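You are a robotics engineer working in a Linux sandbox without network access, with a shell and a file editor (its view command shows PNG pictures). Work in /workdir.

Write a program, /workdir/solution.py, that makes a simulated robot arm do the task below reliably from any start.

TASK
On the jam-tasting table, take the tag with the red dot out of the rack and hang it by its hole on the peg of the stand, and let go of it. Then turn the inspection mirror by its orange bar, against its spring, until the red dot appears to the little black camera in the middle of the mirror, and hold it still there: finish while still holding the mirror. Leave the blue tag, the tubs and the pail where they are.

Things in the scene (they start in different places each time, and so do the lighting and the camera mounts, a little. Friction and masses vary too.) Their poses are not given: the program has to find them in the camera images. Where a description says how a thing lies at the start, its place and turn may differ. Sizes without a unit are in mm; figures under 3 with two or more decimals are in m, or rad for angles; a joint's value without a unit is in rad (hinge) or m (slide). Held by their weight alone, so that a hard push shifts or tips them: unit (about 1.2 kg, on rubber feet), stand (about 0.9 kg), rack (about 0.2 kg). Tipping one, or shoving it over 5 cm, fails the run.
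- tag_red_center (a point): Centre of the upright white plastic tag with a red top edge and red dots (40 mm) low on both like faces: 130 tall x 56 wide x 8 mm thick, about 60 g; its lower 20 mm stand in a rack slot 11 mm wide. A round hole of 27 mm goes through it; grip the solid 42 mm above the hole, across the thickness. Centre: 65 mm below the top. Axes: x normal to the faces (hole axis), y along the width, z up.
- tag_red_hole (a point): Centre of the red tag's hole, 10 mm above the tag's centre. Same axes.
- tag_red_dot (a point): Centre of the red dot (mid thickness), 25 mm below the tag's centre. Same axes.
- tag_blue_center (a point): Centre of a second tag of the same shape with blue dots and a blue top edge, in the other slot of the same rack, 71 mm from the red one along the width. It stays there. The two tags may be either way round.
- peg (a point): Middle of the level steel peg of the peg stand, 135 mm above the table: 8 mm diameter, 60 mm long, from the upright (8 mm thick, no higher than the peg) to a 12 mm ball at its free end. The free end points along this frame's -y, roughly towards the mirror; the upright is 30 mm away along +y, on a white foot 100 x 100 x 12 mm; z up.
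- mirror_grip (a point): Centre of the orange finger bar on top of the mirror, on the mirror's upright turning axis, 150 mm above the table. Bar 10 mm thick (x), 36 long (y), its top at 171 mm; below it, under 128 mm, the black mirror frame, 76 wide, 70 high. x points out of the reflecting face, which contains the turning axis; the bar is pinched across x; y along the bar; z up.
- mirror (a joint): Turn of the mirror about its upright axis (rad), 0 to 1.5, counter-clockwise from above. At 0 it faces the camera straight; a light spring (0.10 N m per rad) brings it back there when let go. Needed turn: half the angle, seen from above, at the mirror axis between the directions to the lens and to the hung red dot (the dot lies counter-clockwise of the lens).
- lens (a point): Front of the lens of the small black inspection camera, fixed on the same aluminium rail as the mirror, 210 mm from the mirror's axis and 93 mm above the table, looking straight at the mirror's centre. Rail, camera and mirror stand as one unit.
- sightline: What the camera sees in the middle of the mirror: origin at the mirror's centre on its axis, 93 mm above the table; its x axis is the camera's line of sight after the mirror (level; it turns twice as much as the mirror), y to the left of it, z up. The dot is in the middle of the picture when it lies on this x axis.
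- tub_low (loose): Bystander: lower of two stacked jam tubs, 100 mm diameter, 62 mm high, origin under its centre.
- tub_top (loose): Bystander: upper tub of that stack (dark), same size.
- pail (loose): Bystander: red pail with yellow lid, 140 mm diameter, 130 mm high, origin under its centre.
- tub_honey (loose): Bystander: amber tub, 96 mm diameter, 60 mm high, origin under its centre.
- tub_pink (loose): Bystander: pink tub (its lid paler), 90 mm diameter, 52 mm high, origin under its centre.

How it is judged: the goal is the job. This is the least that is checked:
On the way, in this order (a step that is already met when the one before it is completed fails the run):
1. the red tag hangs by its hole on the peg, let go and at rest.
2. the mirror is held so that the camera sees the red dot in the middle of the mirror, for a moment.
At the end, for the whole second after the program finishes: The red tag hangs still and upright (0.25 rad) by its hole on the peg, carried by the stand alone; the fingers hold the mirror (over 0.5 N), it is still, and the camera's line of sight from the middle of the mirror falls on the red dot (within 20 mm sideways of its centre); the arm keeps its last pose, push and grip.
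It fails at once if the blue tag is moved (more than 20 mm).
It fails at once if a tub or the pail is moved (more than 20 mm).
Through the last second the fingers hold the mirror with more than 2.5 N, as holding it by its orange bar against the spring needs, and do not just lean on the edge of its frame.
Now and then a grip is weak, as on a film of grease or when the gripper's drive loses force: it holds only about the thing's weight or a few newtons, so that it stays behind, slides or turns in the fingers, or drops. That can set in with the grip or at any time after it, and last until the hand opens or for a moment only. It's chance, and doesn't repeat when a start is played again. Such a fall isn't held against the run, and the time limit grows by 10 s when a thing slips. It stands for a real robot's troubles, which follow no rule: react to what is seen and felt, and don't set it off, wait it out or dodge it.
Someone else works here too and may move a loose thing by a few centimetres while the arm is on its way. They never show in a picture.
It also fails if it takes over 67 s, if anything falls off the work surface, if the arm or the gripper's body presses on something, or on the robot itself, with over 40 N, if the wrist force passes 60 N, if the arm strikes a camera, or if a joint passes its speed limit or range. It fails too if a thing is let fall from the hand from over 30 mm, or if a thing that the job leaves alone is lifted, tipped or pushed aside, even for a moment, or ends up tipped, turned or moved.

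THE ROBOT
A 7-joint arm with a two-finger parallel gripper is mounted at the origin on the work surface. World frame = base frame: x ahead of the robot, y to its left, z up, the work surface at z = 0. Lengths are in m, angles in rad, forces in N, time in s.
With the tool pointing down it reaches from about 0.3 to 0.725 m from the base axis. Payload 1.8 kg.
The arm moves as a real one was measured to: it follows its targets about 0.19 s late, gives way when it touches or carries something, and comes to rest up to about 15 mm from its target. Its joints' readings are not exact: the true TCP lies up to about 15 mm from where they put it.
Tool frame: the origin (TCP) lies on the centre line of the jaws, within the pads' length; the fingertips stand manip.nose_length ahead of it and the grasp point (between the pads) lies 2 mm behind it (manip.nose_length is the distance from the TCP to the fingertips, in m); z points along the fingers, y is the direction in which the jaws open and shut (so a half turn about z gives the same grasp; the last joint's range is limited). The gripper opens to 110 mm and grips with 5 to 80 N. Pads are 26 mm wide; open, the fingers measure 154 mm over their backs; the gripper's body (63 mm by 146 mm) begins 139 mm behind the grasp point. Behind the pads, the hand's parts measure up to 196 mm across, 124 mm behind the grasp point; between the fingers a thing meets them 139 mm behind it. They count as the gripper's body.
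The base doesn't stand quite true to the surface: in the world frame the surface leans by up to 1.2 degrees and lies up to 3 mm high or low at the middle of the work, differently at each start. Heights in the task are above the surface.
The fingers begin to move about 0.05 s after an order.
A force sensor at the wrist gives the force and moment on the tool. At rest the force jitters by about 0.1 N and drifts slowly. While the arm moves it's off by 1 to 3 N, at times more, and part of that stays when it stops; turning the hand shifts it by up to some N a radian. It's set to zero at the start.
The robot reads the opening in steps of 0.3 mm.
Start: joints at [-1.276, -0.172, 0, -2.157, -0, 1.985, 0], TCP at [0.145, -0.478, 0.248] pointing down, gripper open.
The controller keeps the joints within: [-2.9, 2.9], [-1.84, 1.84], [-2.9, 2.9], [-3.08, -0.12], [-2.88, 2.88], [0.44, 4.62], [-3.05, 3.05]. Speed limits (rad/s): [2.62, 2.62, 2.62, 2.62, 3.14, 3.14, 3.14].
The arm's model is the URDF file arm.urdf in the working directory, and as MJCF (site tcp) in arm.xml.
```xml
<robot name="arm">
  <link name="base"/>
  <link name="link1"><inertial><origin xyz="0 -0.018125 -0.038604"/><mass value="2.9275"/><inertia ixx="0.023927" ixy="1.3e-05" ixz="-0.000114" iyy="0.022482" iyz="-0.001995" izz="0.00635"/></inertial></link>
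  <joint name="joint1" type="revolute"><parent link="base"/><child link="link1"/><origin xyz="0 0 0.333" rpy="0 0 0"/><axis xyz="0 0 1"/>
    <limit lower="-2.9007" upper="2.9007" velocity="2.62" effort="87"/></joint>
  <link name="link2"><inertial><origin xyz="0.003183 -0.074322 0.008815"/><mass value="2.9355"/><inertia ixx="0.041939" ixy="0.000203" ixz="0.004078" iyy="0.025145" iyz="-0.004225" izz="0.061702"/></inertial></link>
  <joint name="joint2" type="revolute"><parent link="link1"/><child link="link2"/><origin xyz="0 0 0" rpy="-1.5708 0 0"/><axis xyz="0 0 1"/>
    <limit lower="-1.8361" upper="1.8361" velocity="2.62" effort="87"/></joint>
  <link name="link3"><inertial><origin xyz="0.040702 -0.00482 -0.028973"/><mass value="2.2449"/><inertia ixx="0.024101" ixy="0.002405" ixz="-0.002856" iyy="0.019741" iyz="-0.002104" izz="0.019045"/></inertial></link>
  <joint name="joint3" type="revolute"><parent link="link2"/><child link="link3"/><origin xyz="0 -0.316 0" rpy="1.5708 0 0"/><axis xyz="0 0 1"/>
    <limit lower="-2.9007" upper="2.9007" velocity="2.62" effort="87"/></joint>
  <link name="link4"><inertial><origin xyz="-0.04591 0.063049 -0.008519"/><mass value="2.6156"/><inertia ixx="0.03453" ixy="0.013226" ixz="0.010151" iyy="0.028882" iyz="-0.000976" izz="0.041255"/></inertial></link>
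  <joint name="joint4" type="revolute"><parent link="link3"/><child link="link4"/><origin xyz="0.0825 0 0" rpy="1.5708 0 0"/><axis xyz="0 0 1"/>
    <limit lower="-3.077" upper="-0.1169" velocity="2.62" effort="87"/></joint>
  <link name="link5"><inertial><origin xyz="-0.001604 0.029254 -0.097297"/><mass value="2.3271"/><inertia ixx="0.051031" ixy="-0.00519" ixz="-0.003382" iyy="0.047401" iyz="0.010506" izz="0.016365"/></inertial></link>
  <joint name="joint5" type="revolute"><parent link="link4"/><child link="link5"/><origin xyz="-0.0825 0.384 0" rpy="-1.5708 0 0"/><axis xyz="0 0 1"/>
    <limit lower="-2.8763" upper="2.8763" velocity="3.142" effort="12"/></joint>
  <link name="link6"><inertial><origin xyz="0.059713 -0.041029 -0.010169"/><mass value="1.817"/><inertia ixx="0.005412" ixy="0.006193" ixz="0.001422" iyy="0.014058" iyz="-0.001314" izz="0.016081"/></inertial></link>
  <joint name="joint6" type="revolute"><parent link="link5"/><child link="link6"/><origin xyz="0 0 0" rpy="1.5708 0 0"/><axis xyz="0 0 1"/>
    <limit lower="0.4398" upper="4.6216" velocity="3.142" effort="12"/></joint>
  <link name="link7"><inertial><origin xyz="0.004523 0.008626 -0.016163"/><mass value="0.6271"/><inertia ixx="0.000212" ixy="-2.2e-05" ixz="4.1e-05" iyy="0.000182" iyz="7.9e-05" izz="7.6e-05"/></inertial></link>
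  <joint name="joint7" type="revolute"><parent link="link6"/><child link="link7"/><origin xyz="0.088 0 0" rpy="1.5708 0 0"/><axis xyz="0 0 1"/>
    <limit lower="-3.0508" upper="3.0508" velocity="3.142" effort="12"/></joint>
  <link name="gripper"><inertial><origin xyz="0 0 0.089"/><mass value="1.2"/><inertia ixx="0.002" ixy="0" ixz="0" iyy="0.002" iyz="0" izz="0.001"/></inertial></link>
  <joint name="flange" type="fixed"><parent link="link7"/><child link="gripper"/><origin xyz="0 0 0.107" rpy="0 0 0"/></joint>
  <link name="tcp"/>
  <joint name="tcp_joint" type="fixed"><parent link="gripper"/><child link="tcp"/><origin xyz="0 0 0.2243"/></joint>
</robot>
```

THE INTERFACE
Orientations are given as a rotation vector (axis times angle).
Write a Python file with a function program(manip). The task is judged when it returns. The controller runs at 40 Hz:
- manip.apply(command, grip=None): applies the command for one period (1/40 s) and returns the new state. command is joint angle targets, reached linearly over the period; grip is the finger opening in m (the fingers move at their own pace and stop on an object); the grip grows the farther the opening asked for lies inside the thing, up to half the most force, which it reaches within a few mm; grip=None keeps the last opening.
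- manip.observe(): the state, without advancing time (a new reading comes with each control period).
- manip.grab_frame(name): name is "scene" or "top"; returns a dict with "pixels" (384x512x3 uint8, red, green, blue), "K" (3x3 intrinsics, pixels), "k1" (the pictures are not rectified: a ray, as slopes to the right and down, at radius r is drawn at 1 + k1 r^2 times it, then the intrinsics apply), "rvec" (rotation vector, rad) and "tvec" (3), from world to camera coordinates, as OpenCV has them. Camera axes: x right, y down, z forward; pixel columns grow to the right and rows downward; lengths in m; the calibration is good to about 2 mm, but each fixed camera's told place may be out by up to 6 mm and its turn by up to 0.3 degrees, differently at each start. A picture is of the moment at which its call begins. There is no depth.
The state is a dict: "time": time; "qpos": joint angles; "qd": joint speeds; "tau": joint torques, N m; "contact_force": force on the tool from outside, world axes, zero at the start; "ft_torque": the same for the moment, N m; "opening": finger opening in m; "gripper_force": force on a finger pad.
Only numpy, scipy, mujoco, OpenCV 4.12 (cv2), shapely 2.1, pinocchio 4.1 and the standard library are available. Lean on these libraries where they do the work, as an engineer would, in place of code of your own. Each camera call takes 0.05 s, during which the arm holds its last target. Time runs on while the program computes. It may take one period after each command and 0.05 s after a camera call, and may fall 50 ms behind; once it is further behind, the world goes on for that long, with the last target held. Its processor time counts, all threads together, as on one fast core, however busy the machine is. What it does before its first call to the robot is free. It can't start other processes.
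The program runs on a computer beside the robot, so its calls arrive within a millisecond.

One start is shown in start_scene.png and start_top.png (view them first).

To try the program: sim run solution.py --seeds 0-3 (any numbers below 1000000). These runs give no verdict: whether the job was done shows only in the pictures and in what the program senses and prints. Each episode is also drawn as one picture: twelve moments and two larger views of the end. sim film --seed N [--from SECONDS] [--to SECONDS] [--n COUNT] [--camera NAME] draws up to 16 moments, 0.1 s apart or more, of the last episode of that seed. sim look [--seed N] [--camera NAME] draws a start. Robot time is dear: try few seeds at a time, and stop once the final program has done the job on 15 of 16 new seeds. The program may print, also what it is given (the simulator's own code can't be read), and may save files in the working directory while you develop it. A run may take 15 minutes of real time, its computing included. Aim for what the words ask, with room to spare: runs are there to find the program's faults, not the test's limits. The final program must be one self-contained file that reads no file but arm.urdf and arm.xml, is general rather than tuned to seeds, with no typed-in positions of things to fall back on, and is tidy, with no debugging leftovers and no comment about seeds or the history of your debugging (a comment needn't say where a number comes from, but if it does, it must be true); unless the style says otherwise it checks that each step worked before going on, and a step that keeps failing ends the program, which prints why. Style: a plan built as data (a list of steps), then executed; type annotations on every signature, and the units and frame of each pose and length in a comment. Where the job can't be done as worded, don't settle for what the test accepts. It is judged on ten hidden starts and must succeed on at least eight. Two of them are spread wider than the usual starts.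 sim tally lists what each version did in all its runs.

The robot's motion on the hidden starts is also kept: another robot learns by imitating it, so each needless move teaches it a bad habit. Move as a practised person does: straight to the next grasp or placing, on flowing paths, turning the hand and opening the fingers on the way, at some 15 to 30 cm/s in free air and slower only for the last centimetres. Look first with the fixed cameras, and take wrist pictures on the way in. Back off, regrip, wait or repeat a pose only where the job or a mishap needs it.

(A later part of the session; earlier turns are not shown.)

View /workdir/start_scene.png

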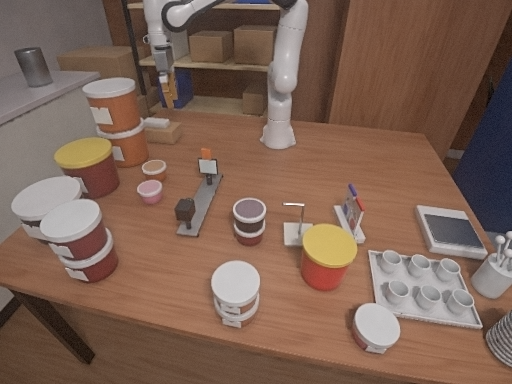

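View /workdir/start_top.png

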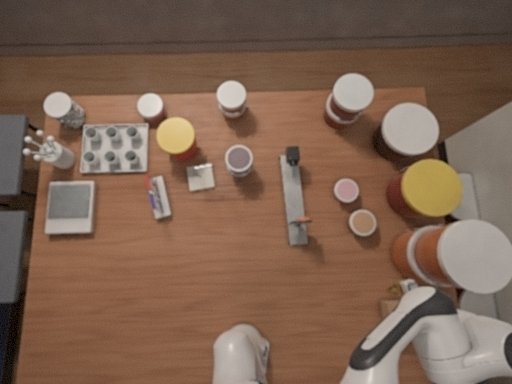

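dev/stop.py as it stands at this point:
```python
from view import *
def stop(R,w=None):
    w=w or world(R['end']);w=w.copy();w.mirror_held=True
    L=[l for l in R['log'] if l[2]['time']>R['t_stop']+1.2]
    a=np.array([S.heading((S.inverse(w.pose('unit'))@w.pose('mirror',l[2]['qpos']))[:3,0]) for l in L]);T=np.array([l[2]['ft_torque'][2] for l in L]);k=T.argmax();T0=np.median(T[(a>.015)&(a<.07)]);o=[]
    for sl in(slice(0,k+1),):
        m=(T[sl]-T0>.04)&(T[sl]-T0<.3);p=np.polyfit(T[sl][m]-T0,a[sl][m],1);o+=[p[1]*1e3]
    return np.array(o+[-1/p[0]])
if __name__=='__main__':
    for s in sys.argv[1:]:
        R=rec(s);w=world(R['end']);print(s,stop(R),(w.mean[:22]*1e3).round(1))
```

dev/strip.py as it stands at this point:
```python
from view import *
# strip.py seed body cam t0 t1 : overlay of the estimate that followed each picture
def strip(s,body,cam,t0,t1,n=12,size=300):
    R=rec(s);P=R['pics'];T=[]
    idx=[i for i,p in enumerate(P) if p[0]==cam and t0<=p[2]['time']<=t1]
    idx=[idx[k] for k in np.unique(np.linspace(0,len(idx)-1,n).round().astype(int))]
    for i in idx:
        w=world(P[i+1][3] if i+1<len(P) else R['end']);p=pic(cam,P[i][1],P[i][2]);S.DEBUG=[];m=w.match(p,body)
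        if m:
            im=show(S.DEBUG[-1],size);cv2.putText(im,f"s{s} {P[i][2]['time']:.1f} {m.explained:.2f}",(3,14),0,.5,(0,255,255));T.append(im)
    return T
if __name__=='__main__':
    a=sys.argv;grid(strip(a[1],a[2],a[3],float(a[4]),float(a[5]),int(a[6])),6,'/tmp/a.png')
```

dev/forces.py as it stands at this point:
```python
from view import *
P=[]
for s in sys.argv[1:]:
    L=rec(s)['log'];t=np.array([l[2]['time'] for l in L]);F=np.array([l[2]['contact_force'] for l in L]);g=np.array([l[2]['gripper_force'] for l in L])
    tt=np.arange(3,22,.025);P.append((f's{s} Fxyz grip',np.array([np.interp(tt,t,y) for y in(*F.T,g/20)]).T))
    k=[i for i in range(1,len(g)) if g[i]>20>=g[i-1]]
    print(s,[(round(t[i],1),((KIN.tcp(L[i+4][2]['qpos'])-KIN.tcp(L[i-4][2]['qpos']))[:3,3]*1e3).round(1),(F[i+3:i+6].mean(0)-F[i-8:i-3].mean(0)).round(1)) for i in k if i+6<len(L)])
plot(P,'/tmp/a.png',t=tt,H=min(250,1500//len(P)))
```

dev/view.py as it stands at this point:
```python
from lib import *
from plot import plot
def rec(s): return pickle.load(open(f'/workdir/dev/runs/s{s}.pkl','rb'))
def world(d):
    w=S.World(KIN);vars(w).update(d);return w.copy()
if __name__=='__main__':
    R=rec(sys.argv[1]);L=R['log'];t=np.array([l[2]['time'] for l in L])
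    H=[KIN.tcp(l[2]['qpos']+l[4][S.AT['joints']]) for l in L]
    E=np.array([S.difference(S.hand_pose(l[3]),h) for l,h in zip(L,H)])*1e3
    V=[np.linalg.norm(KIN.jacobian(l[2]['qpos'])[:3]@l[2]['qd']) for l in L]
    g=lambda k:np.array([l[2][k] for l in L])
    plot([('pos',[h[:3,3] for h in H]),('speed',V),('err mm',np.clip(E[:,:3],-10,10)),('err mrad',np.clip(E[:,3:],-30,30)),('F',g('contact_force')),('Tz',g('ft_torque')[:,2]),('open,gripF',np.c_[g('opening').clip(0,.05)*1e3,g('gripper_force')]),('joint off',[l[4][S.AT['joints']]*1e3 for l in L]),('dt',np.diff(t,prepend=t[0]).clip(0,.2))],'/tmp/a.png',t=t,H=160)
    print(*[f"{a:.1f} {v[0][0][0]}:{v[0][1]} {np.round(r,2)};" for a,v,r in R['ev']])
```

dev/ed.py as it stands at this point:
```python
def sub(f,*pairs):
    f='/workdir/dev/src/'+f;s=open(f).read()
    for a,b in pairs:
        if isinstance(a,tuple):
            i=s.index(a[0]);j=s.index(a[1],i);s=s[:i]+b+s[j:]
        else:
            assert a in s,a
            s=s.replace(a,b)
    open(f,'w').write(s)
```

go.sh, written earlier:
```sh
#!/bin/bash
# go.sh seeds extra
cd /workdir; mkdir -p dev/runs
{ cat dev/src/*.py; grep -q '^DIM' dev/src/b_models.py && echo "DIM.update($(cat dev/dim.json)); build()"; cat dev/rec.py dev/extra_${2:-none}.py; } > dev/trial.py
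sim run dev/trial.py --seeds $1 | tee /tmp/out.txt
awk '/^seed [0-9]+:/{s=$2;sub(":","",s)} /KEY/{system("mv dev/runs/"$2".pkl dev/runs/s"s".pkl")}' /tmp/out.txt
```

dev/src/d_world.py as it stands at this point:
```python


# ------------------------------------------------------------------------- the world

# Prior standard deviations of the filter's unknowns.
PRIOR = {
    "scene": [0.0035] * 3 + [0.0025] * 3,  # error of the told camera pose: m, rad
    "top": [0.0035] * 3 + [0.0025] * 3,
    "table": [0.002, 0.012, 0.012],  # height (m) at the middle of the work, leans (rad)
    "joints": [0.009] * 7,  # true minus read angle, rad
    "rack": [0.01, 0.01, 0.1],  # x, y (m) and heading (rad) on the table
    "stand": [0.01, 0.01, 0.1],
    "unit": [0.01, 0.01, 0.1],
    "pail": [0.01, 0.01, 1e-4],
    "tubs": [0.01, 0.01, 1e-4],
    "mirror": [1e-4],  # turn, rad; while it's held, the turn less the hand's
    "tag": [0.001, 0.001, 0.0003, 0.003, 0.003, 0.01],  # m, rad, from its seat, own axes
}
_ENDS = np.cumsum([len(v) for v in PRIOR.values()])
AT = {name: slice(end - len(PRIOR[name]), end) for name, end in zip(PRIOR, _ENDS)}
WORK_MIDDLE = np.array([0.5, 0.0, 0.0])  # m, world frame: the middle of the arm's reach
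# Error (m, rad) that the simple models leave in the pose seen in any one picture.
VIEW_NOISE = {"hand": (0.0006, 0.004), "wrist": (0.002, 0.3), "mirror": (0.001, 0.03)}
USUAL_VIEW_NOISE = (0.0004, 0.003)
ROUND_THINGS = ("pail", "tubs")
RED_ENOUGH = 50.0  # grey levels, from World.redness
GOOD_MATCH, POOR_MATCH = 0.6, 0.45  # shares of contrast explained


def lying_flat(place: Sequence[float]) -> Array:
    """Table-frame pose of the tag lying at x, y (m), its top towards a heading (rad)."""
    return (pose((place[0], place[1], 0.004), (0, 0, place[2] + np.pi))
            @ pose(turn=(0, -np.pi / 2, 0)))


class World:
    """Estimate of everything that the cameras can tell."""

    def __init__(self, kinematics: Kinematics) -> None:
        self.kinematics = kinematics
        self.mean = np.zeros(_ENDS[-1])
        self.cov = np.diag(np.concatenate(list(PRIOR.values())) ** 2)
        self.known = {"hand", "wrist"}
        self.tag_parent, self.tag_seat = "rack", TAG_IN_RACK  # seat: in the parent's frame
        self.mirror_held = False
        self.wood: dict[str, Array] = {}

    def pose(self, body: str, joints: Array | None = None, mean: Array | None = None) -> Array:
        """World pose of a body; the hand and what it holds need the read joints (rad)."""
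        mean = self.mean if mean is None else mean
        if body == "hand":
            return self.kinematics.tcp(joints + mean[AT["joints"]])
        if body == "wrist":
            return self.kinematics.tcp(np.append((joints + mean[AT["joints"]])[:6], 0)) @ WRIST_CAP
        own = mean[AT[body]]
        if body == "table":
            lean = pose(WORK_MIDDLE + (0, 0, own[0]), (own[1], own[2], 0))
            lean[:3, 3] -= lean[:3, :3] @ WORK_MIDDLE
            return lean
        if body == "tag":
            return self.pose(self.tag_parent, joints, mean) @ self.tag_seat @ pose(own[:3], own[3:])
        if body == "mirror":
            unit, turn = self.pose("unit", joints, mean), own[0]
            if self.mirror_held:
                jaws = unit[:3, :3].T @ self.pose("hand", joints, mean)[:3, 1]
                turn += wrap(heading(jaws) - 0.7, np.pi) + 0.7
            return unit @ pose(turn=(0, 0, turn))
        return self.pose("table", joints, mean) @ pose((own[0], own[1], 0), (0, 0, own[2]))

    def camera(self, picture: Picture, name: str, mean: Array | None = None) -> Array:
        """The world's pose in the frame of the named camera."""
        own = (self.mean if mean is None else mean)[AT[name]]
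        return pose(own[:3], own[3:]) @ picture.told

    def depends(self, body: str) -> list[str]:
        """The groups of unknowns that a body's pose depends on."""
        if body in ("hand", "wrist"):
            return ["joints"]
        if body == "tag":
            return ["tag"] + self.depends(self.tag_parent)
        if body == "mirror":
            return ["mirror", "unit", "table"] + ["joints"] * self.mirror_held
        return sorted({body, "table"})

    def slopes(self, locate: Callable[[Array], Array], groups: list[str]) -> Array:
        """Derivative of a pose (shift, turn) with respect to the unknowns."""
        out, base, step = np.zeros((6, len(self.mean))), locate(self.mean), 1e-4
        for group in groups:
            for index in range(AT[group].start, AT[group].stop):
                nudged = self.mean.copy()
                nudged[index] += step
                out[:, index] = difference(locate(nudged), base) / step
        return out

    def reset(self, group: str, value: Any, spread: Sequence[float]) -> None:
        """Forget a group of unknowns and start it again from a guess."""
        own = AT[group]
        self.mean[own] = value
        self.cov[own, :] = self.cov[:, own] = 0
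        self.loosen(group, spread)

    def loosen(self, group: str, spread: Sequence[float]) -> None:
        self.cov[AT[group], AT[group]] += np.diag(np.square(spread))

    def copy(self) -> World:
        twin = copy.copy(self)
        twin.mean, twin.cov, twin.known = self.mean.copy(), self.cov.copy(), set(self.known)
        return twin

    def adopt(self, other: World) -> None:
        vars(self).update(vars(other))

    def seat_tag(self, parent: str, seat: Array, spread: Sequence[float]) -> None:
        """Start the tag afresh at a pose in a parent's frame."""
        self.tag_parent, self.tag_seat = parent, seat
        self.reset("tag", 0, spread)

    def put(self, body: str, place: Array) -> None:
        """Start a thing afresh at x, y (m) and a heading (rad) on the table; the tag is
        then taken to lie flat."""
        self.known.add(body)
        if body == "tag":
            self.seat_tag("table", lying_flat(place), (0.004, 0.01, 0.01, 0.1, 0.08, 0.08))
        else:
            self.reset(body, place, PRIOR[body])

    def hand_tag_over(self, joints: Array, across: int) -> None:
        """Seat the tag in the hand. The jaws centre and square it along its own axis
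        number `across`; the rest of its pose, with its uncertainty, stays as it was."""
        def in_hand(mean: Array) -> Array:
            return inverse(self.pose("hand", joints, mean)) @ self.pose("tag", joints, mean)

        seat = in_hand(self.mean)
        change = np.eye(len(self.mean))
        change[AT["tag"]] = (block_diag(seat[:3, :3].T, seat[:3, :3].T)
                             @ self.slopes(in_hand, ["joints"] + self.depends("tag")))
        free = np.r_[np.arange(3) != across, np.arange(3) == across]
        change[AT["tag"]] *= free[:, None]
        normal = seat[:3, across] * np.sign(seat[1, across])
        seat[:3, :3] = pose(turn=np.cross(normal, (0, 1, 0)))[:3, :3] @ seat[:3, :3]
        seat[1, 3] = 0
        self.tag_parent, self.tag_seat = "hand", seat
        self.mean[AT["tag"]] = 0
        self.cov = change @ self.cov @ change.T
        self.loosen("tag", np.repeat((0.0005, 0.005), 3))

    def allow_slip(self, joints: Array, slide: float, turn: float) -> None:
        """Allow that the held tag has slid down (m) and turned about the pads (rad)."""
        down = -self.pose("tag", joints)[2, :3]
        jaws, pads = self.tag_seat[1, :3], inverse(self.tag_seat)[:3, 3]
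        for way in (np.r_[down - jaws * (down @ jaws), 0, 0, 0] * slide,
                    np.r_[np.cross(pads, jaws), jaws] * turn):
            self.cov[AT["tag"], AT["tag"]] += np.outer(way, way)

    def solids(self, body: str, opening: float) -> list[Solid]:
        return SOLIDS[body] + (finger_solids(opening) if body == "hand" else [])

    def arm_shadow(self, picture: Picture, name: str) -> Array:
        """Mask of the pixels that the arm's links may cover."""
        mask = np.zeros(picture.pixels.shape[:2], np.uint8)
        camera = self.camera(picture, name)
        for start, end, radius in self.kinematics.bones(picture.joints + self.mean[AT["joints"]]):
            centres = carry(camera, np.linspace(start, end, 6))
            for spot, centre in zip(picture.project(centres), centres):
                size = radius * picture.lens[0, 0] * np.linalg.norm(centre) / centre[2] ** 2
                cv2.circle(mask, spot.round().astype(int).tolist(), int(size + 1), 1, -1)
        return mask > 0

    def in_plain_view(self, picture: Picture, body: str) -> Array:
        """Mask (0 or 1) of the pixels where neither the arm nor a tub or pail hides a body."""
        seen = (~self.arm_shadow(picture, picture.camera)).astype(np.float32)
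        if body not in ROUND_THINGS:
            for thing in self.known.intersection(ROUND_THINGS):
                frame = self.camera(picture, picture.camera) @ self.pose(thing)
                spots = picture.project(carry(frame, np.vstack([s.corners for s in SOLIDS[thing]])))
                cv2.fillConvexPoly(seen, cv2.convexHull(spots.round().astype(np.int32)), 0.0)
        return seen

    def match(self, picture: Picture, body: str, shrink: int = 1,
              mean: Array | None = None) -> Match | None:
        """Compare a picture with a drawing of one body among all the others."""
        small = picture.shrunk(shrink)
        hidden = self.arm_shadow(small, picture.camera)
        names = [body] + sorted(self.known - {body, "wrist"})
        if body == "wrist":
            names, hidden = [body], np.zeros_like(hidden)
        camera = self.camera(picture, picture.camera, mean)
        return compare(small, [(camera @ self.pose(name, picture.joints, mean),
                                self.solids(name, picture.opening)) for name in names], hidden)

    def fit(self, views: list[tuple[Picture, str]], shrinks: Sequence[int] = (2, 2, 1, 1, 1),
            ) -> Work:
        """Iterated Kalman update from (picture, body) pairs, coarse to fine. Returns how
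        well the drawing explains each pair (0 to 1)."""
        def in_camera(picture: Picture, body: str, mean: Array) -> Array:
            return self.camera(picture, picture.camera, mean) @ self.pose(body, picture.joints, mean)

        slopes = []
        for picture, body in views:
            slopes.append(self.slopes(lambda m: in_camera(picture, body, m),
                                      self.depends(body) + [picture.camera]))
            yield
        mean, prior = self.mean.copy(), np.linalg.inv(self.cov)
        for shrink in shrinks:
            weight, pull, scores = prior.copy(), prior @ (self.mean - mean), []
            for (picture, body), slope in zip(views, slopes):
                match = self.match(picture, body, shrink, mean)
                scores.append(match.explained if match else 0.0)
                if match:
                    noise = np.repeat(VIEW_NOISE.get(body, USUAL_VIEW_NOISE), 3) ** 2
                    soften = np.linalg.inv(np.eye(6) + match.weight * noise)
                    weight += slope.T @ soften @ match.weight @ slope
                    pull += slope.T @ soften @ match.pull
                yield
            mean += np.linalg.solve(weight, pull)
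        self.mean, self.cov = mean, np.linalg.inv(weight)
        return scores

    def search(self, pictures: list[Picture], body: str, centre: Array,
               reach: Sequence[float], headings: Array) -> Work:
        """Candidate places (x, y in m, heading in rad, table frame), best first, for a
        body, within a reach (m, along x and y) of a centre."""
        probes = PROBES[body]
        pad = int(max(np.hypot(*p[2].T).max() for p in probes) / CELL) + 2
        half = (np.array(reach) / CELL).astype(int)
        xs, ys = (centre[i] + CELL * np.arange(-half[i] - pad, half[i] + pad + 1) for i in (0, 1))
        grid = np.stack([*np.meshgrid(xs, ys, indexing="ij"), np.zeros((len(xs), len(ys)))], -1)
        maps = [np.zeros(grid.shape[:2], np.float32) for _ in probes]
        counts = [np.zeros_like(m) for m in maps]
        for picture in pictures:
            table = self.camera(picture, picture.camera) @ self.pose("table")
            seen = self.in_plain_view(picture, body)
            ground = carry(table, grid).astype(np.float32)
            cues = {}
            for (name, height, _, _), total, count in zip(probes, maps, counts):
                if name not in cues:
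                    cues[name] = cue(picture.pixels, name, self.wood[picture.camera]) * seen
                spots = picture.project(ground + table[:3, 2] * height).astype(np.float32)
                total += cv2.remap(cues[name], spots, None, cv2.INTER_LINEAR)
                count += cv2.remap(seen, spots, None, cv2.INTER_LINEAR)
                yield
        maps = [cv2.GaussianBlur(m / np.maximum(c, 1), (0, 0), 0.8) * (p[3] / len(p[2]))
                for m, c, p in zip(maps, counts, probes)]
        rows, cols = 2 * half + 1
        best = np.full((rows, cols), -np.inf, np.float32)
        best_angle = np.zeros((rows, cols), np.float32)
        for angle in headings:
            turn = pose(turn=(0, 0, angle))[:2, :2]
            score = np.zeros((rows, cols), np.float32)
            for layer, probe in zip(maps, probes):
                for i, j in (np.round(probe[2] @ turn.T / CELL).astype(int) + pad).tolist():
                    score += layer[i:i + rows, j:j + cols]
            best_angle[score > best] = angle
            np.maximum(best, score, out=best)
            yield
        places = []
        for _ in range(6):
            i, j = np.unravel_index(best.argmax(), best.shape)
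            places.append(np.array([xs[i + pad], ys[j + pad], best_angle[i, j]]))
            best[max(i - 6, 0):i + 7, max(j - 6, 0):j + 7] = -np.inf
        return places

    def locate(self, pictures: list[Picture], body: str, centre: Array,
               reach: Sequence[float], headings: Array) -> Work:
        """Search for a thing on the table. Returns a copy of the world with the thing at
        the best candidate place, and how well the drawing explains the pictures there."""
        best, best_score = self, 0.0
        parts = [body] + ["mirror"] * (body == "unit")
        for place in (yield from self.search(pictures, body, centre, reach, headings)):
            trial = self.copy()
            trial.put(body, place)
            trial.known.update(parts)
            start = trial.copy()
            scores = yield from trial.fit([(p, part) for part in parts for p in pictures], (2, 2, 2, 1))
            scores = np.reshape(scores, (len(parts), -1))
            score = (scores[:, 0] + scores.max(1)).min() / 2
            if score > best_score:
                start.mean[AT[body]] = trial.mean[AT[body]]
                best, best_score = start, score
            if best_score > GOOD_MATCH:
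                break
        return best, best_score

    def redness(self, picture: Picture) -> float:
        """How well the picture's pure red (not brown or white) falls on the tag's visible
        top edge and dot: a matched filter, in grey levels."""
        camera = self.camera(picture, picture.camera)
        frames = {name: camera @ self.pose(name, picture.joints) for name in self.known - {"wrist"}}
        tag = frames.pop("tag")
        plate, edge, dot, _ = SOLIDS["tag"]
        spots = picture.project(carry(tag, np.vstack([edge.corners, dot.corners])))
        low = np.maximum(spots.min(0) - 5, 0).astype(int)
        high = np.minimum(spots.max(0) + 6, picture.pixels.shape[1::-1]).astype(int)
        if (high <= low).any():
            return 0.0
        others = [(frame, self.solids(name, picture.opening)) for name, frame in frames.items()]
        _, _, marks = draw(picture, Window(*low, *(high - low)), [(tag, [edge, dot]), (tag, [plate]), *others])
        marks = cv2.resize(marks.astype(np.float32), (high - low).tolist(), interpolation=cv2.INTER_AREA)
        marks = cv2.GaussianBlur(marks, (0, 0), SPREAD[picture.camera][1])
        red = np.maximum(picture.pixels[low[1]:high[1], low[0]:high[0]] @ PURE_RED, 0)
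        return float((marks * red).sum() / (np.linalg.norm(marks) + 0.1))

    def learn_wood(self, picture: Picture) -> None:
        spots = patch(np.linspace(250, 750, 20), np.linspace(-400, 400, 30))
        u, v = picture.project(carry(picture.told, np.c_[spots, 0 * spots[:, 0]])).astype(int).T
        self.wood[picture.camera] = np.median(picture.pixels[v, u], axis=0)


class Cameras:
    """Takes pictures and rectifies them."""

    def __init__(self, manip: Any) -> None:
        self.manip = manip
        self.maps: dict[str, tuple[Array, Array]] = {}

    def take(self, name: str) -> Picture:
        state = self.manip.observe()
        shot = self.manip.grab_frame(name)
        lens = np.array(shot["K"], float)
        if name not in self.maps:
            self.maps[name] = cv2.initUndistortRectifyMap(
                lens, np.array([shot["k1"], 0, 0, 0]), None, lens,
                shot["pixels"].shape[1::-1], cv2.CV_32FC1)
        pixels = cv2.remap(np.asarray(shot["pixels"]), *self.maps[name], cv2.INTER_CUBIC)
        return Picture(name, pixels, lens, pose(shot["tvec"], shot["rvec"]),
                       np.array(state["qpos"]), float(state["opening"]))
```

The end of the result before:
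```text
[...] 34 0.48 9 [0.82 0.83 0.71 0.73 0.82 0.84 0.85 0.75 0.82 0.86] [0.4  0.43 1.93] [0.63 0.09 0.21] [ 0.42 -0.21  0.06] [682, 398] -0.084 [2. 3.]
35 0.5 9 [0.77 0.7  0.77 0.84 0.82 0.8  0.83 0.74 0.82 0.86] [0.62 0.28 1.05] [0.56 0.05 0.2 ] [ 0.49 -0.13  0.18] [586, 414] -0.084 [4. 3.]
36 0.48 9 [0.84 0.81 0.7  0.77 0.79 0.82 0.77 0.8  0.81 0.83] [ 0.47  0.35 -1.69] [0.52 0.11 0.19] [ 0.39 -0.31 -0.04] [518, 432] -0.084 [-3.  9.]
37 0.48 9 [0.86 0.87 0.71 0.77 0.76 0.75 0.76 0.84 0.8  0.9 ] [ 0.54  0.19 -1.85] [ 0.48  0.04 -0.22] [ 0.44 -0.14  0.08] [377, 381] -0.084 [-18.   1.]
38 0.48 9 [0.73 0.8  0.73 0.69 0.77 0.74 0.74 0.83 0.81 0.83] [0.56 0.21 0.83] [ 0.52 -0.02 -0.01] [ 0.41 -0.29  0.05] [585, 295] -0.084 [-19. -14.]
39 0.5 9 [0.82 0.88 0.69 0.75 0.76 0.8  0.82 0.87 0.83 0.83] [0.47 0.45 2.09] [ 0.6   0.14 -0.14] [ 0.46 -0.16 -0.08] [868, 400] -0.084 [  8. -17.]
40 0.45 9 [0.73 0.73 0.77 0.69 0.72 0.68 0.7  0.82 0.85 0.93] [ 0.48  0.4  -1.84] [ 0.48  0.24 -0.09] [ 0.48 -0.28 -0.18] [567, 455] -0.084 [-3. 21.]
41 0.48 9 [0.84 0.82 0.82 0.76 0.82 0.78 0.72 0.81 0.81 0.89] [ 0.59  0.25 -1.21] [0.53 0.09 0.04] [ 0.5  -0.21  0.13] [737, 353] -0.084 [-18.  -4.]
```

```bash
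cd /workdir; python - <<'E'
import sys;sys.path.insert(0,'dev')
exec(open('dev/t7.py').read().split('for k in')[0])
for k in range(42):
    j=S.Job(M(k));j.survey();run(j.work);w=j.world;x,y,_=(S.inverse(w.pose('stand'))@w.pose('tubs'))[:3,3]
    a=max(abs(x)-.028,0)
    if a<.065 and y<0: print(k,round(x,3),round(y,3),'tub edge at',round(y+np.sqrt(max(.05**2-a*a,0)),3))
E
dev/go.sh 30 stop; dev/go.sh 32 stop; python dev/stop.py 30 32
(cat dev/extra_drop.py; echo "AFTER,LAST,WEAK=1.6,0.175,0.0082") > dev/extra_d3.py
dev/go.sh 8 d2; dev/go.sh 9-10 d3
```

```text
2 0.048 -0.145 tub edge at -0.099
7 -0.01 -0.164 tub edge at -0.114
15 0.088 -0.129 tub edge at -0.129
28 0.069 -0.183 tub edge at -0.155
30 0.046 -0.126 tub edge at -0.079
32 0.022 -0.125 tub edge at -0.075
34 0.08 -0.128 tub edge at -0.128
seed 30: ran (21.47 s)
  peaks (forces smoothed over 0.04 s; joint_speed as a share of its limit): {'wrist_N': 19.16, 'joint_speed': 0.33}
  printed:
    9.1 s, carry the tag to the peg: it ran into something
    Done at 17.4 s: the tag hangs and the mirror is held on its dot
    KEY 1284582
seed 30 drawn, picture: /workdir/pics/film_65_30.png
1 run
seed 32: ran (13.12 s)
  peaks (forces smoothed over 0.04 s; joint_speed as a share of its limit): {'wrist_N': 33.78, 'joint_speed': 0.37}
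  printed:
    8.0 s, carry the tag to the peg: it ran into something
    9.2 s, carry the tag to the peg: it ran into something
    10.5 s, carry the tag to the peg: it ran into something
    11.8 s, carry the tag to the peg: it ran into something
    Giving up: 'carry the tag to the peg' failed 4 times
    KEY 1481868
seed 32 drawn, picture: /workdir/pics/film_66_32.png
1 run
30 [12.47   7.711] [  2.6   0.6   0.6   1.9  -0.3   2.9   0.6   6.3  -1.3   0.7   2.4  -1.6  -3.7 -12.3 -10.5   0.8   9.2   5.2  -5.9   6.8  -8.9   5.6]
seed 8: ran (25.72 s)
  peaks (forces smoothed over 0.04 s; joint_speed as a share of its limit): {'wrist_N': 9.13, 'joint_speed': 0.44}; upsets: ['stand was moved 16 mm at 11.9 s']
  printed:
    6.5 s, carry the tag to the peg: the tag seems to have slipped in the fingers
    6.6 s, measure a slipped tag: the tag isn't between the fingers
    12.6 s, thread the tag: the stand was moved
    Done at 24.4 s: the tag hangs and the mirror is held on its dot
    KEY 1572278
seed 8 drawn, picture: /workdir/pics/film_67_8.png
1 run
seed 9: ran (23.02 s)
  peaks (forces smoothed over 0.04 s; joint_speed as a share of its limit): {'wrist_N': 5.97, 'joint_speed': 0.57}; upsets: ['stand was moved 22 mm at 14.8 s']
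  printed:
    6.7 s, carry the tag to the peg: the tag seems to have slipped in the fingers
    9.9 s, carry the tag to the peg: the tag seems to have slipped in the fingers
    Done at 21.7 s: the tag hangs and the mirror is held on its dot
    KEY 1431326
seed 10: stopped at 9.70 s: the program stopped with an error, or used up its computing time (9.7 s)
  peaks (forces smoothed over 0.04 s; joint_speed as a share of its limit): {'wrist_N': 3.74, 'joint_speed': 0.32}
  printed:
    Traceback (most recent call last):
      File "/workdir/dev/trial.py", line 1770, in program
        step.action(job)
        ~~~~~~~~~~~^^^^^
      File "/workdir/dev/trial.py", line 1460, in carry_tag
        self.move(lambda: self.level(self.peg_aim(self.standoff()), self.carry_height()),
        ~~~~~~~~~^^^^^^^^^^^^^^^^^^^^^^^^^^^^^^^^^^^^^^^^^^^^^^^^^^^^^^^^^^^^^^^^^^^^^^^^
      File "/workdir/dev/trial.py", line 1057, in move
        guard()
        ~~~~~^^
      File "/workdir/dev/trial.py", line 1587, in tag_is_held
        raise Trouble("the tag isn't between the fingers")
    program.Trouble: the tag isn't between the fingers
    
    During handling of the above exception, another exception occurred:
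    
    Traceback (most recent call last):
      File "/workdir/dev/trial.py", line 1819, in program
        _program(spy)
        ~~~~~~~~^^^^^
      File "/workdir/dev/trial.py", line 1784, in program
        index = names.index(step.recovery(job))
                            ~~~~~~~~~~~~~^^^^^
      File "/workdir/dev/trial.py", line 1646, in carry_again
        return "measure a slipped tag" if self.holding_tag() else self.recover_tag()
                                                                  ~~~~~~~~~~~~~~~~^^
      File "/workdir/dev/trial.py", line 1679, in recover_tag
        parent = self.finish(self.find_tag(fallen=True))
      File "/workdir/dev/trial.py", line 1030, in finish
        next(work)
        ~~~~^^^^^^
      File "/workdir/dev/trial.py", line 1699, in find_tag
        trials += [lying] * (score > 0)
                  ~~~~~~~~^~~~~~~~~~~~~
    TypeError: can't multiply sequence by non-int of type 'numpy.bool'
    7.3 s, carry the tag to the peg: the tag isn't between the fingers
    KEY 1447172
seed 9 drawn, picture: /workdir/pics/film_69_9.png
seed 10 drawn, picture: /workdir/pics/film_69_10.png
2 run
Traceback (most recent call last):
  File "/workdir/dev/stop.py", line 11, in <module>
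    R=rec(s);w=world(R['end']);print(s,stop(R),(w.mean[:22]*1e3).round(1))
                                       ~~~~^^^
  File "/workdir/dev/stop.py", line 4, in stop
    L=[l for l in R['log'] if l[2]['time']>R['t_stop']+1.2]
                                           ~^^^^^^^^^^
KeyError: 't_stop'
```

```bash
cd /workdir; python - <<'E'
import sys;sys.path.insert(0,'dev')
from strip import *
print([(round(a,1),v[0][1],np.round(r,2).tolist()) for a,v,r in rec(8)['ev'] if 11<a<13])
R=rec(8)
for n,f,st,wd in R['pics']:
    if n=='scene' and 11<st['time']<13: print(round(st['time'],2),round(world(wd).match(pic(n,f,st),'stand').explained,2),KIN.tcp(st['qpos'])[:3,3],wd['mean'][S.AT['stand']])
R=rec(30);w=world(R['end']);L=[l for l in R['log'] if l[2]['time']>R['t_stop']+1.0]
print([(round(S.heading((S.inverse(w.pose('unit'))@w.pose('mirror',l[2]['qpos']))[:3,0])*1e3),round(float(l[2]['ft_torque'][2]),2)) for l in L[::2]])
T=strip(32,'tubs','scene',0,9,3)+strip(32,'tubs','top',0,3,3)+strip(30,'tubs','scene',0,18,3)+strip(30,'tubs','top',0,3,3)
grid(T,6,'/tmp/a.png')
E
python dev/forces.py 8 30 9 > /dev/null; cp /tmp/a.png /tmp/b.png; python - <<'E'
import sys;sys.path.insert(0,'/workdir/dev')
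from strip import *
T=strip(32,'tubs','scene',1,9,3)+strip(32,'tubs','top',1,3,3)+strip(30,'tubs','scene',1,18,3)+strip(30,'tubs','top',1,3,3)
grid(T,6,'/tmp/a.png')
E
```

View /tmp/a.png

View /tmp/b.png

```text
[(11.2, 'tubs', [0.61, 0.68]), (11.2, 'tubs', [0.63, 0.8]), (11.3, 'hand', [0.51]), (11.3, 'tag', [0.63]), (11.3, 'tag', [0.65]), (11.6, 'tubs', [0.61, 0.0]), (11.6, 'tubs', [0.64, 0.0]), (11.7, 'hand', [0.52]), (11.7, 'tag', [0.63]), (11.7, 'tag', [0.63]), (11.8, 'hand', [0.55]), (11.8, 'tag', [0.64]), (11.9, 'tag', [0.64]), (12.2, 'stand', [0.57, 0.0]), (12.3, 'stand', [0.34, 0.0]), (12.3, 'stand', [0.47, 0.0]), (12.4, 'stand', [0.41, 0.0]), (12.4, 'stand', [0.46, 0.0]), (12.5, 'stand', [0.38, 0.0]), (12.6, 'stand', [0.59, 0.0])]
11.35 0.7 [0.573 0.032 0.275] [ 0.574  0.12  -0.068]
11.72 0.68 [0.575 0.034 0.212] [ 0.574  0.121 -0.069]
11.97 0.4 [0.575 0.035 0.186] [ 0.574  0.121 -0.068]
[(41, 0.01), (41, 0.01), (41, 0.01), (41, 0.02), (39, 0.01), (38, 0.01), (35, 0.01), (33, 0.01), (29, 0.02), (26, 0.01), (22, 0.02), (18, 0.01), (14, 0.0), (10, 0.03), (6, 0.06), (3, 0.08), (0, 0.1), (-4, 0.13), (-7, 0.15), (-10, 0.18), (-14, 0.2), (-17, 0.24), (-20, 0.26), (-24, 0.29), (-27, 0.31), (-30, 0.35), (-33, 0.36)]
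```

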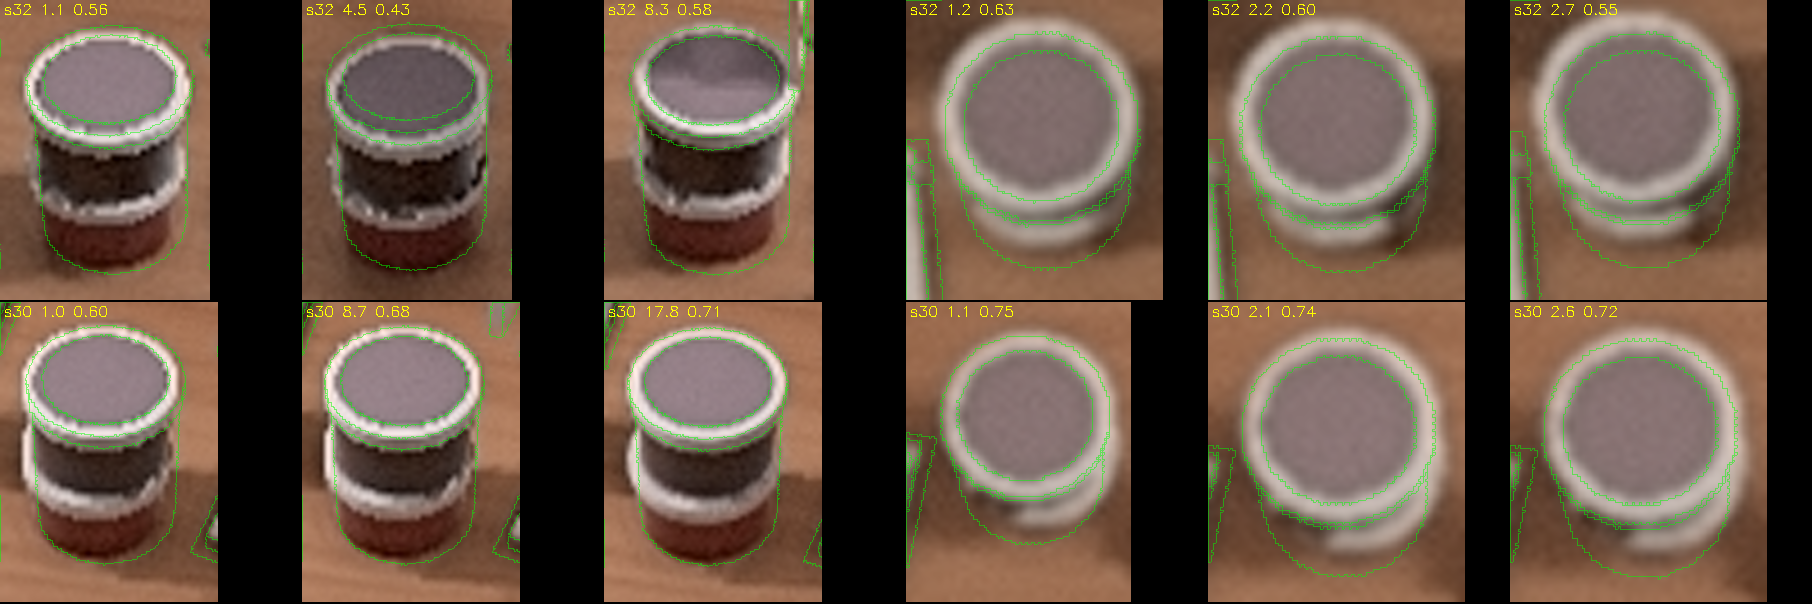

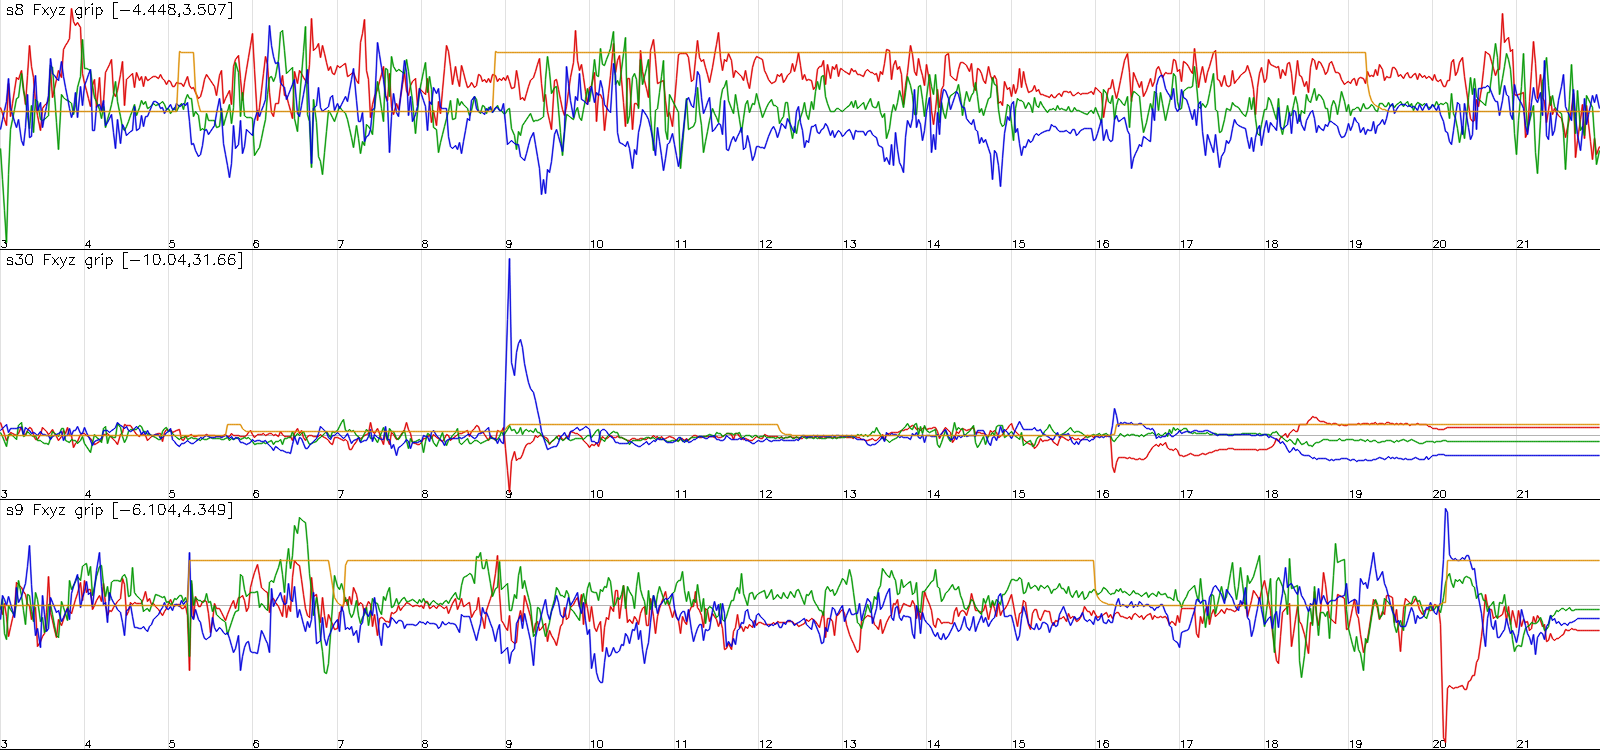

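```bash
cd /workdir; python - <<'E'
import sys;sys.path.insert(0,'dev')
from view import *
R=rec(30);print([(round(l[2]['time'],2),round(l[2]['opening']*1e3,1),round(l[2]['gripper_force'],1)) for l in R['log'] if 5.5<l[2]['time']<9.3][::5])
for s in(2,3,4,7,8,9,30):
    R=rec(s);w=world(R['end']);L=R['log'];g=[l[2]['gripper_force'] for l in L];i=[k for k in range(1,len(g)) if g[k]>20>=g[k-1]][-1]
    T0=np.mean([l[2]['ft_torque'][2] for l in L[i-20:i-4]]);w.mean[S.AT['mirror']]=0
    a=np.array([S.heading((S.inverse(w.pose('unit'))@w.pose('mirror',l[2]['qpos']))[:3,0]) for l in L[i:i+24]]);T=np.array([l[2]['ft_torque'][2]-T0 for l in L[i:i+24]])
    m=(T>.025)&(np.arange(24)>=2)&(a<.03);p=np.polyfit(a[m],T[m],1) if m.sum()>2 else [np.nan]*2
    print(s,'k %.1f zero %.1f used %.1f'%(-p[0],-p[1]/p[0]*1e3,-R['end']['mean'][S.AT['mirror']][0]*1e3),round(L[i+4][2]['opening']*1e3,1),[(round(x*1e3),round(float(y)*1e3)) for x,y in zip(a,T) if x<.05])
E
```

```text
[(5.53, 19.0, 0.0), (5.65, 9.6, 0.0), (5.78, 6.1, 40.0), (5.9, 7.1, 17.6), (6.03, 7.3, 14.8), (6.25, 7.3, 14.8), (6.38, 7.3, 14.8), (6.55, 7.3, 14.8), (6.67, 7.3, 14.8), (6.9, 7.3, 14.8), (7.08, 7.3, 14.8), (7.2, 7.3, 14.8), (7.38, 7.3, 14.8), (7.55, 7.3, 14.8), (7.67, 7.3, 14.8), (7.85, 7.3, 14.8), (8.03, 7.3, 14.8), (8.15, 7.3, 14.8), (8.32, 7.3, 14.8), (8.55, 7.3, 14.8), (8.68, 7.3, 14.8), (8.85, 7.3, 14.8), (8.97, 7.3, 14.8), (9.15, 6.1, 40.0), (9.28, 6.1, 40.0)]
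2 k 15.0 zero -7.6 used -5.1 8.1 [(-15, 81), (-15, 131), (-15, 102), (-15, 117), (-15, 119), (-15, 103), (-15, 126), (-15, 120), (-13, 73), (-11, 44), (-10, 40), (-7, 5), (-4, -16), (1, -11), (8, -7), (16, -24), (26, -22), (37, -21)]
3 k 34.7 zero -12.9 used -7.4 8.1 [(-15, 63), (-15, 72), (-15, 55), (-15, 78), (-15, 74), (-15, 74), (-15, 91), (-15, 65), (-14, 31), (-12, -1), (-11, -16), (-9, -14), (-5, -12), (0, -24), (6, -21), (15, -20), (25, -33), (37, -27)]
4 k 16.2 zero -1.3 used 1.0 8.1 [(-11, 123), (-11, 154), (-11, 162), (-11, 169), (-11, 147), (-11, 161), (-11, 175), (-11, 142), (-10, 147), (-10, 127), (-8, 103), (-5, 65), (-1, 20), (5, -17), (13, -13), (22, -23), (34, -13), (47, -28)]
7 k 38.1 zero -10.3 used -4.9 8.1 [(-12, 76), (-12, 70), (-12, 77), (-12, 98), (-12, 72), (-12, 81), (-12, 95), (-12, 82), (-12, 82), (-12, 44), (-11, 30), (-9, 10), (-6, -11), (-1, -10), (5, -8), (13, -25), (23, -19), (35, -24), (48, -23)]
8 k 13.3 zero 2.7 used 3.3 8.1 [(-15, 258), (-15, 264), (-15, 233), (-15, 260), (-15, 245), (-15, 230), (-15, 231), (-15, 228), (-15, 231), (-15, 234), (-14, 220), (-14, 221), (-12, 189), (-10, 167), (-7, 127), (-4, 74), (1, 39), (7, -24), (14, -17), (23, -24), (35, -25), (48, -22)]
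9 k 16.3 zero -4.5 used -1.8 8.1 [(-15, 150), (-14, 144), (-13, 147), (-13, 131), (-13, 134), (-13, 161), (-13, 144), (-13, 142), (-13, 116), (-11, 98), (-9, 77), (-7, 39), (-3, 18), (2, -46), (8, -34), (16, -36), (25, -35), (37, -24)]
30 k 11.9 zero -6.3 used -4.8 8.1 [(-14, 123), (-15, 146), (-15, 92), (-14, 100), (-14, 108), (-14, 85), (-14, 126), (-14, 83), (-13, 64), (-12, 59), (-9, 44), (-7, 8), (-3, -5), (2, -37), (9, -41), (17, -41), (27, -34), (38, -38)]
```

```bash
cd /workdir; python - <<'E'
import sys;sys.path.insert(0,'dev')
from view import *
for s in(0,1,2,3,4,7,9,30):
    R=rec(s);w=world(R['end']);L=R['log'];g=[l[2]['gripper_force'] for l in L];i=[k for k in range(1,len(g)) if g[k]>20>=g[k-1]][-1];tg=L[i][2]['time'];o=[]
    P=[p for p in R['pics'] if p[0]=='scene' and p[2]['time']>tg-.9]
    for n,f,st,wd in P[:2]+P[-2:]:
        v=world(wd);v.mean[:]=w.mean;v.mean[S.AT['mirror']]=0;v.cov[:]=np.eye(len(v.mean))*1e-12;v.loosen('unit',(.003,.003,.02));v.loosen('table',(.002,.02,.01));run(v.fit([(pic(n,f,st),'unit')],(1,1,1)));o+=[round(st['time']-tg,1),((v.mean-w.mean)[[28,29,30,13]]*1e3).round(1)]
    k=[l for l in L if l[2]['time']<=R.get('t_done',99)][-1]
    print(s,*o,'F',(k[2]['contact_force']-L[i-8][2]['contact_force']).round(1))
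E
```

```text
0 -0.9 [1.5 1.5 1.4 3.3] -0.7 [1.9 2.  1.2 2.8] 1.7 [2.8 1.4 5.4 2.9] 1.8 [2.7 1.5 4.9 2.1] F [-1.9  1.   1.2]
1 -0.8 [ 0.9 -0.5  1.9 -1.3] -0.6 [ 1.1 -0.4  2.7 -1.5] 1.5 [ 0.6 -0.8  3.6 -0.4] 1.6 [ 0.7 -0.7  3.9  1.1] F [-0.5 -0.3 -0.2]
2 -0.8 [-0.5 -0.3  3.4 15.4] -0.6 [-0.9 -0.4  3.2 16.5] 0.2 [ 2.1 -0.8  5.5 13.9] 1.3 [ 1.4 -0.9  4.7 15.5] F [-2.3  1.5  0.4]
3 -0.7 [ 0.1  0.6  1.7 10. ] -0.5 [ 0.4  0.6  2.5 10.2] 0.2 [ 3.6  1.4 -1.2 11.3] 1.2 [ 3.8  1.7 -1.9  9.7] F [-3.  -0.3  0.7]
4 -0.8 [ 1.1  0.9  1.2 13.3] -0.5 [ 1.1  0.9  1.3 13.3] 0.2 [ 1.8  1.   1.5 11.1] 1.9 [2.1 1.1 1.2 8.8] F [-1.7 -0.7  0.2]
7 -0.7 [ 0.5  0.4  1.9 14.7] -0.4 [ 0.4  0.6  1.8 15.3] -0.4 [ 0.4  0.6  1.8 15.3] 1.4 [ 0.2  0.3  2.2 14.9] F [-2.8  1.8  2.3]
9 -0.7 [-0.3 -0.   4.7  9.5] -0.5 [-0.1  0.1  4.5  9. ] -0.5 [-0.1  0.1  4.5  9. ] 1.5 [-0.4 -0.4  6.1 11.6] F [-0.9 -0.2 -0.7]
30 -0.9 [ 0.8 -0.2  2.  12.7] -0.7 [ 0.6 -0.3  2.  12.9] 1.4 [ 1.3 -0.1  1.8 10. ] 1.5 [1.7 0.1 2.  9.8] F [-2.6 -0.   0.6]
```

```bash
cd /workdir; cat > dev/pool2.py <<'E'
from view import *
from multiprocessing import Pool
def prep(s):
    R=rec(s);P=R['pics'];w0=world(P[2][3]);L=R['log'];g=[l[2]['gripper_force'] for l in L];i=[k for k in range(1,len(g)) if g[k]>20>=g[k-1]][-1];tg=L[i][2]['time']
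    V=[];last=dict(scene=-1,top=-1)
    for n,f,st,wd in P[2:]:
        if st['time']-last[n]>.4 and st['time']<tg: last[n]=st['time'];V.append((pic(n,f,st),'hand' if n=='scene' else 'wrist'))
    we=world(R['end']);sh=[]
    for n,f,st,wd in ([p for p in P if p[0]=='scene' and p[2]['time']<tg-.1][-1],[p for p in P if p[0]=='scene' and p[2]['time']>tg][0]):
        v=world(wd);v.mean[:]=we.mean;v.mean[S.AT['mirror']]=0;v.cov[:]=np.eye(len(v.mean))*1e-12;v.loosen('unit',(.003,.003,.02));run(v.fit([(pic(n,f,st),'unit')],(1,1,1)));sh.append(v.pose('unit'))
    return w0,V,L[i+3][2]['qpos'],(S.inverse(sh[0])@sh[1])[0,3],we
SE=(0,1,2,3,4,7,9,30);DATA=[prep(s) for s in SE]
def ev(a):
    cx,cz,noise,k=a;S.WRIST_CAP=S.pose((cx*1e-3,0,cz*1e-3),(0,-.215,0));S.VIEW_NOISE['wrist']=(noise,.3)
    w0,V,q,sh,we=DATA[k];w=w0.copy();w.reset('joints',0,[.009]*7);w.known={'hand','wrist'}
    for j,(p,b) in enumerate(V):
        w.loosen('joints',[.0003]*7);t=w.copy();e,=run(t.fit([(p,b)],(4,4,4,2,2,1,1) if j==0 else (2,2,1,1) if b=='wrist' else (2,1,1)))
        if e>.45:w=t
    return ((S.inverse(w.pose('unit'))@w.pose('hand',q))[0,3]-sh)*1e3
print('online',np.array([((S.inverse(we.pose('unit'))@we.pose('hand',q))[0,3]-sh)*1e3 for _,_,q,sh,we in DATA]).round(1))
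with Pool(4) as p:
    for c in eval(sys.argv[1]):
        r=np.array(p.map(ev,[(*c,k) for k in range(len(SE))]));print(c,r.round(1),r.mean().round(1),r.std().round(1))
E
OMP_NUM_THREADS=1 python dev/pool2.py '[(1,-404,.002),(-1,-404,.002),(-3,-404,.002),(1,-400,.002),(1,-404,.05),(1,-404,.001),(-1,-404,.001),(-1,-404,.0005)]'
```

```text
online [ 0.5 -0.4 -5.7 -8.2 -1.6 -0.  -2.8 -1.9]
(1, -404, 0.002) [-2.4 -0.9 -4.8 -3.8 -1.8 -0.6 -3.1 -1.1] -2.3 1.4
(-1, -404, 0.002) [-1.9 -0.4 -4.3 -3.2 -1.4 -0.1 -2.4 -0.7] -1.8 1.3
(-3, -404, 0.002) [-1.6  0.1 -3.8 -2.6 -1.2  0.3 -1.6  0.3] -1.3 1.4
(1, -400, 0.002) [-2.3 -0.8 -4.6 -3.5 -1.6 -0.6 -2.8 -0.8] -2.1 1.3
(1, -404, 0.05) [-2.9 -0.6 -5.3 -4.8 -1.9  0.9 -3.8  0.1] -2.3 2.1
(1, -404, 0.001) [-2.2 -0.8 -4.5 -3.4 -1.6 -1.1 -3.3 -1.1] -2.2 1.3
(-1, -404, 0.001) [-1.8 -0.4 -3.9 -2.8 -1.3 -0.5 -2.5 -0.6] -1.7 1.2
(-1, -404, 0.0005) [-1.8 -0.2 -3.  -2.4 -1.  -1.  -2.2 -0. ] -1.4 1.0
```

```bash
cd /workdir; python - <<'E'
import sys;sys.path.insert(0,'dev')
from ed import sub
sub('d_world.py',(('# Error (m, rad) that','ROUND_THINGS ='),'''# Error that the simple models leave in the pose seen in any one picture: across the
# view (m), in depth (m) and in turn (rad).
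VIEW_NOISE = {"hand": (0.0008, 0.006, 0.01), "wrist": (0.0007, 0.005, 0.3),
              "mirror": (0.001, 0.001, 0.03), "tubs": (0.001, 0.004, 0.05)}
USUAL_VIEW_NOISE = (0.0005, 0.001, 0.004)
'''),('USUAL_VIEW_NOISE), 3)','USUAL_VIEW_NOISE), (2, 1, 3))'))
s=open('dev/pool2.py').read()
s=s.replace(">.4 and",">.1 and").replace("cx,cz,noise,k=a","cx,cz,noise,hn,pn,k=a;S.VIEW_NOISE['hand']=hn").replace("(noise,.3)","(noise,.005,.3)").replace("w.loosen('joints',[.0003]*7)","w.loosen('joints',[pn*(b=='hand')]*7)").replace("w0=world(P[2][3])","w0=world(P[2][3])")
open('dev/pool2.py','w').write(s)
E
OMP_NUM_THREADS=1 python dev/pool2.py '[(1,-404,.002,(.0006,.0006,.004),.0004),(-1,-404,.0007,(.0006,.0006,.004),.0004),(-1,-404,.0007,(.0008,.006,.01),.0004),(-1,-404,.0007,(.0008,.006,.01),.0001),(-1,-404,.0007,(.0015,.02,.02),.0002),(-1,-404,.0007,(.0008,.02,.005),.0002),(-3,-404,.0007,(.0008,.02,.01),.0002),(-1,-401,.0007,(.0008,.02,.01),.0002)]'
```

```text
online [ 0.6 -0.3 -5.7 -7.9 -1.8 -0.  -2.7 -2.2]
(1, -404, 0.002, (0.0006, 0.0006, 0.004), 0.0004) [-1.2 -1.3 -5.  -5.3 -1.6  0.6 -3.2 -1.3] -2.3 1.9
(-1, -404, 0.0007, (0.0006, 0.0006, 0.004), 0.0004) [-0.4 -0.7 -4.2 -4.1 -1.1  0.1 -3.2 -0.4] -1.8 1.7
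(-1, -404, 0.0007, (0.0008, 0.006, 0.01), 0.0004) [-1.3 -0.7 -3.7 -3.2  0.2 -1.8 -3.6 -0. ] -1.8 1.5
(-1, -404, 0.0007, (0.0008, 0.006, 0.01), 0.0001) [-1.3 -0.8 -3.7 -3.2 -0.1 -2.5 -3.5  0. ] -1.9 1.4
(-1, -404, 0.0007, (0.0015, 0.02, 0.02), 0.0002) [-1.4 -0.8 -2.7 -2.6  1.2 -3.5 -3.1 -0.5] -1.7 1.5
(-1, -404, 0.0007, (0.0008, 0.02, 0.005), 0.0002) [-0.2  0.1 -2.5 -0.2  1.8 -4.2 -3.   0.2] -1.0 1.9
(-3, -404, 0.0007, (0.0008, 0.02, 0.01), 0.0002) [-0.   0.9 -1.6 -0.7  2.4 -2.2 -2.4  1.2] -0.3 1.6
(-1, -401, 0.0007, (0.0008, 0.02, 0.01), 0.0002) [-0.4  0.3 -2.1 -0.2  2.  -2.8 -2.9  0.9] -0.6 1.7
```

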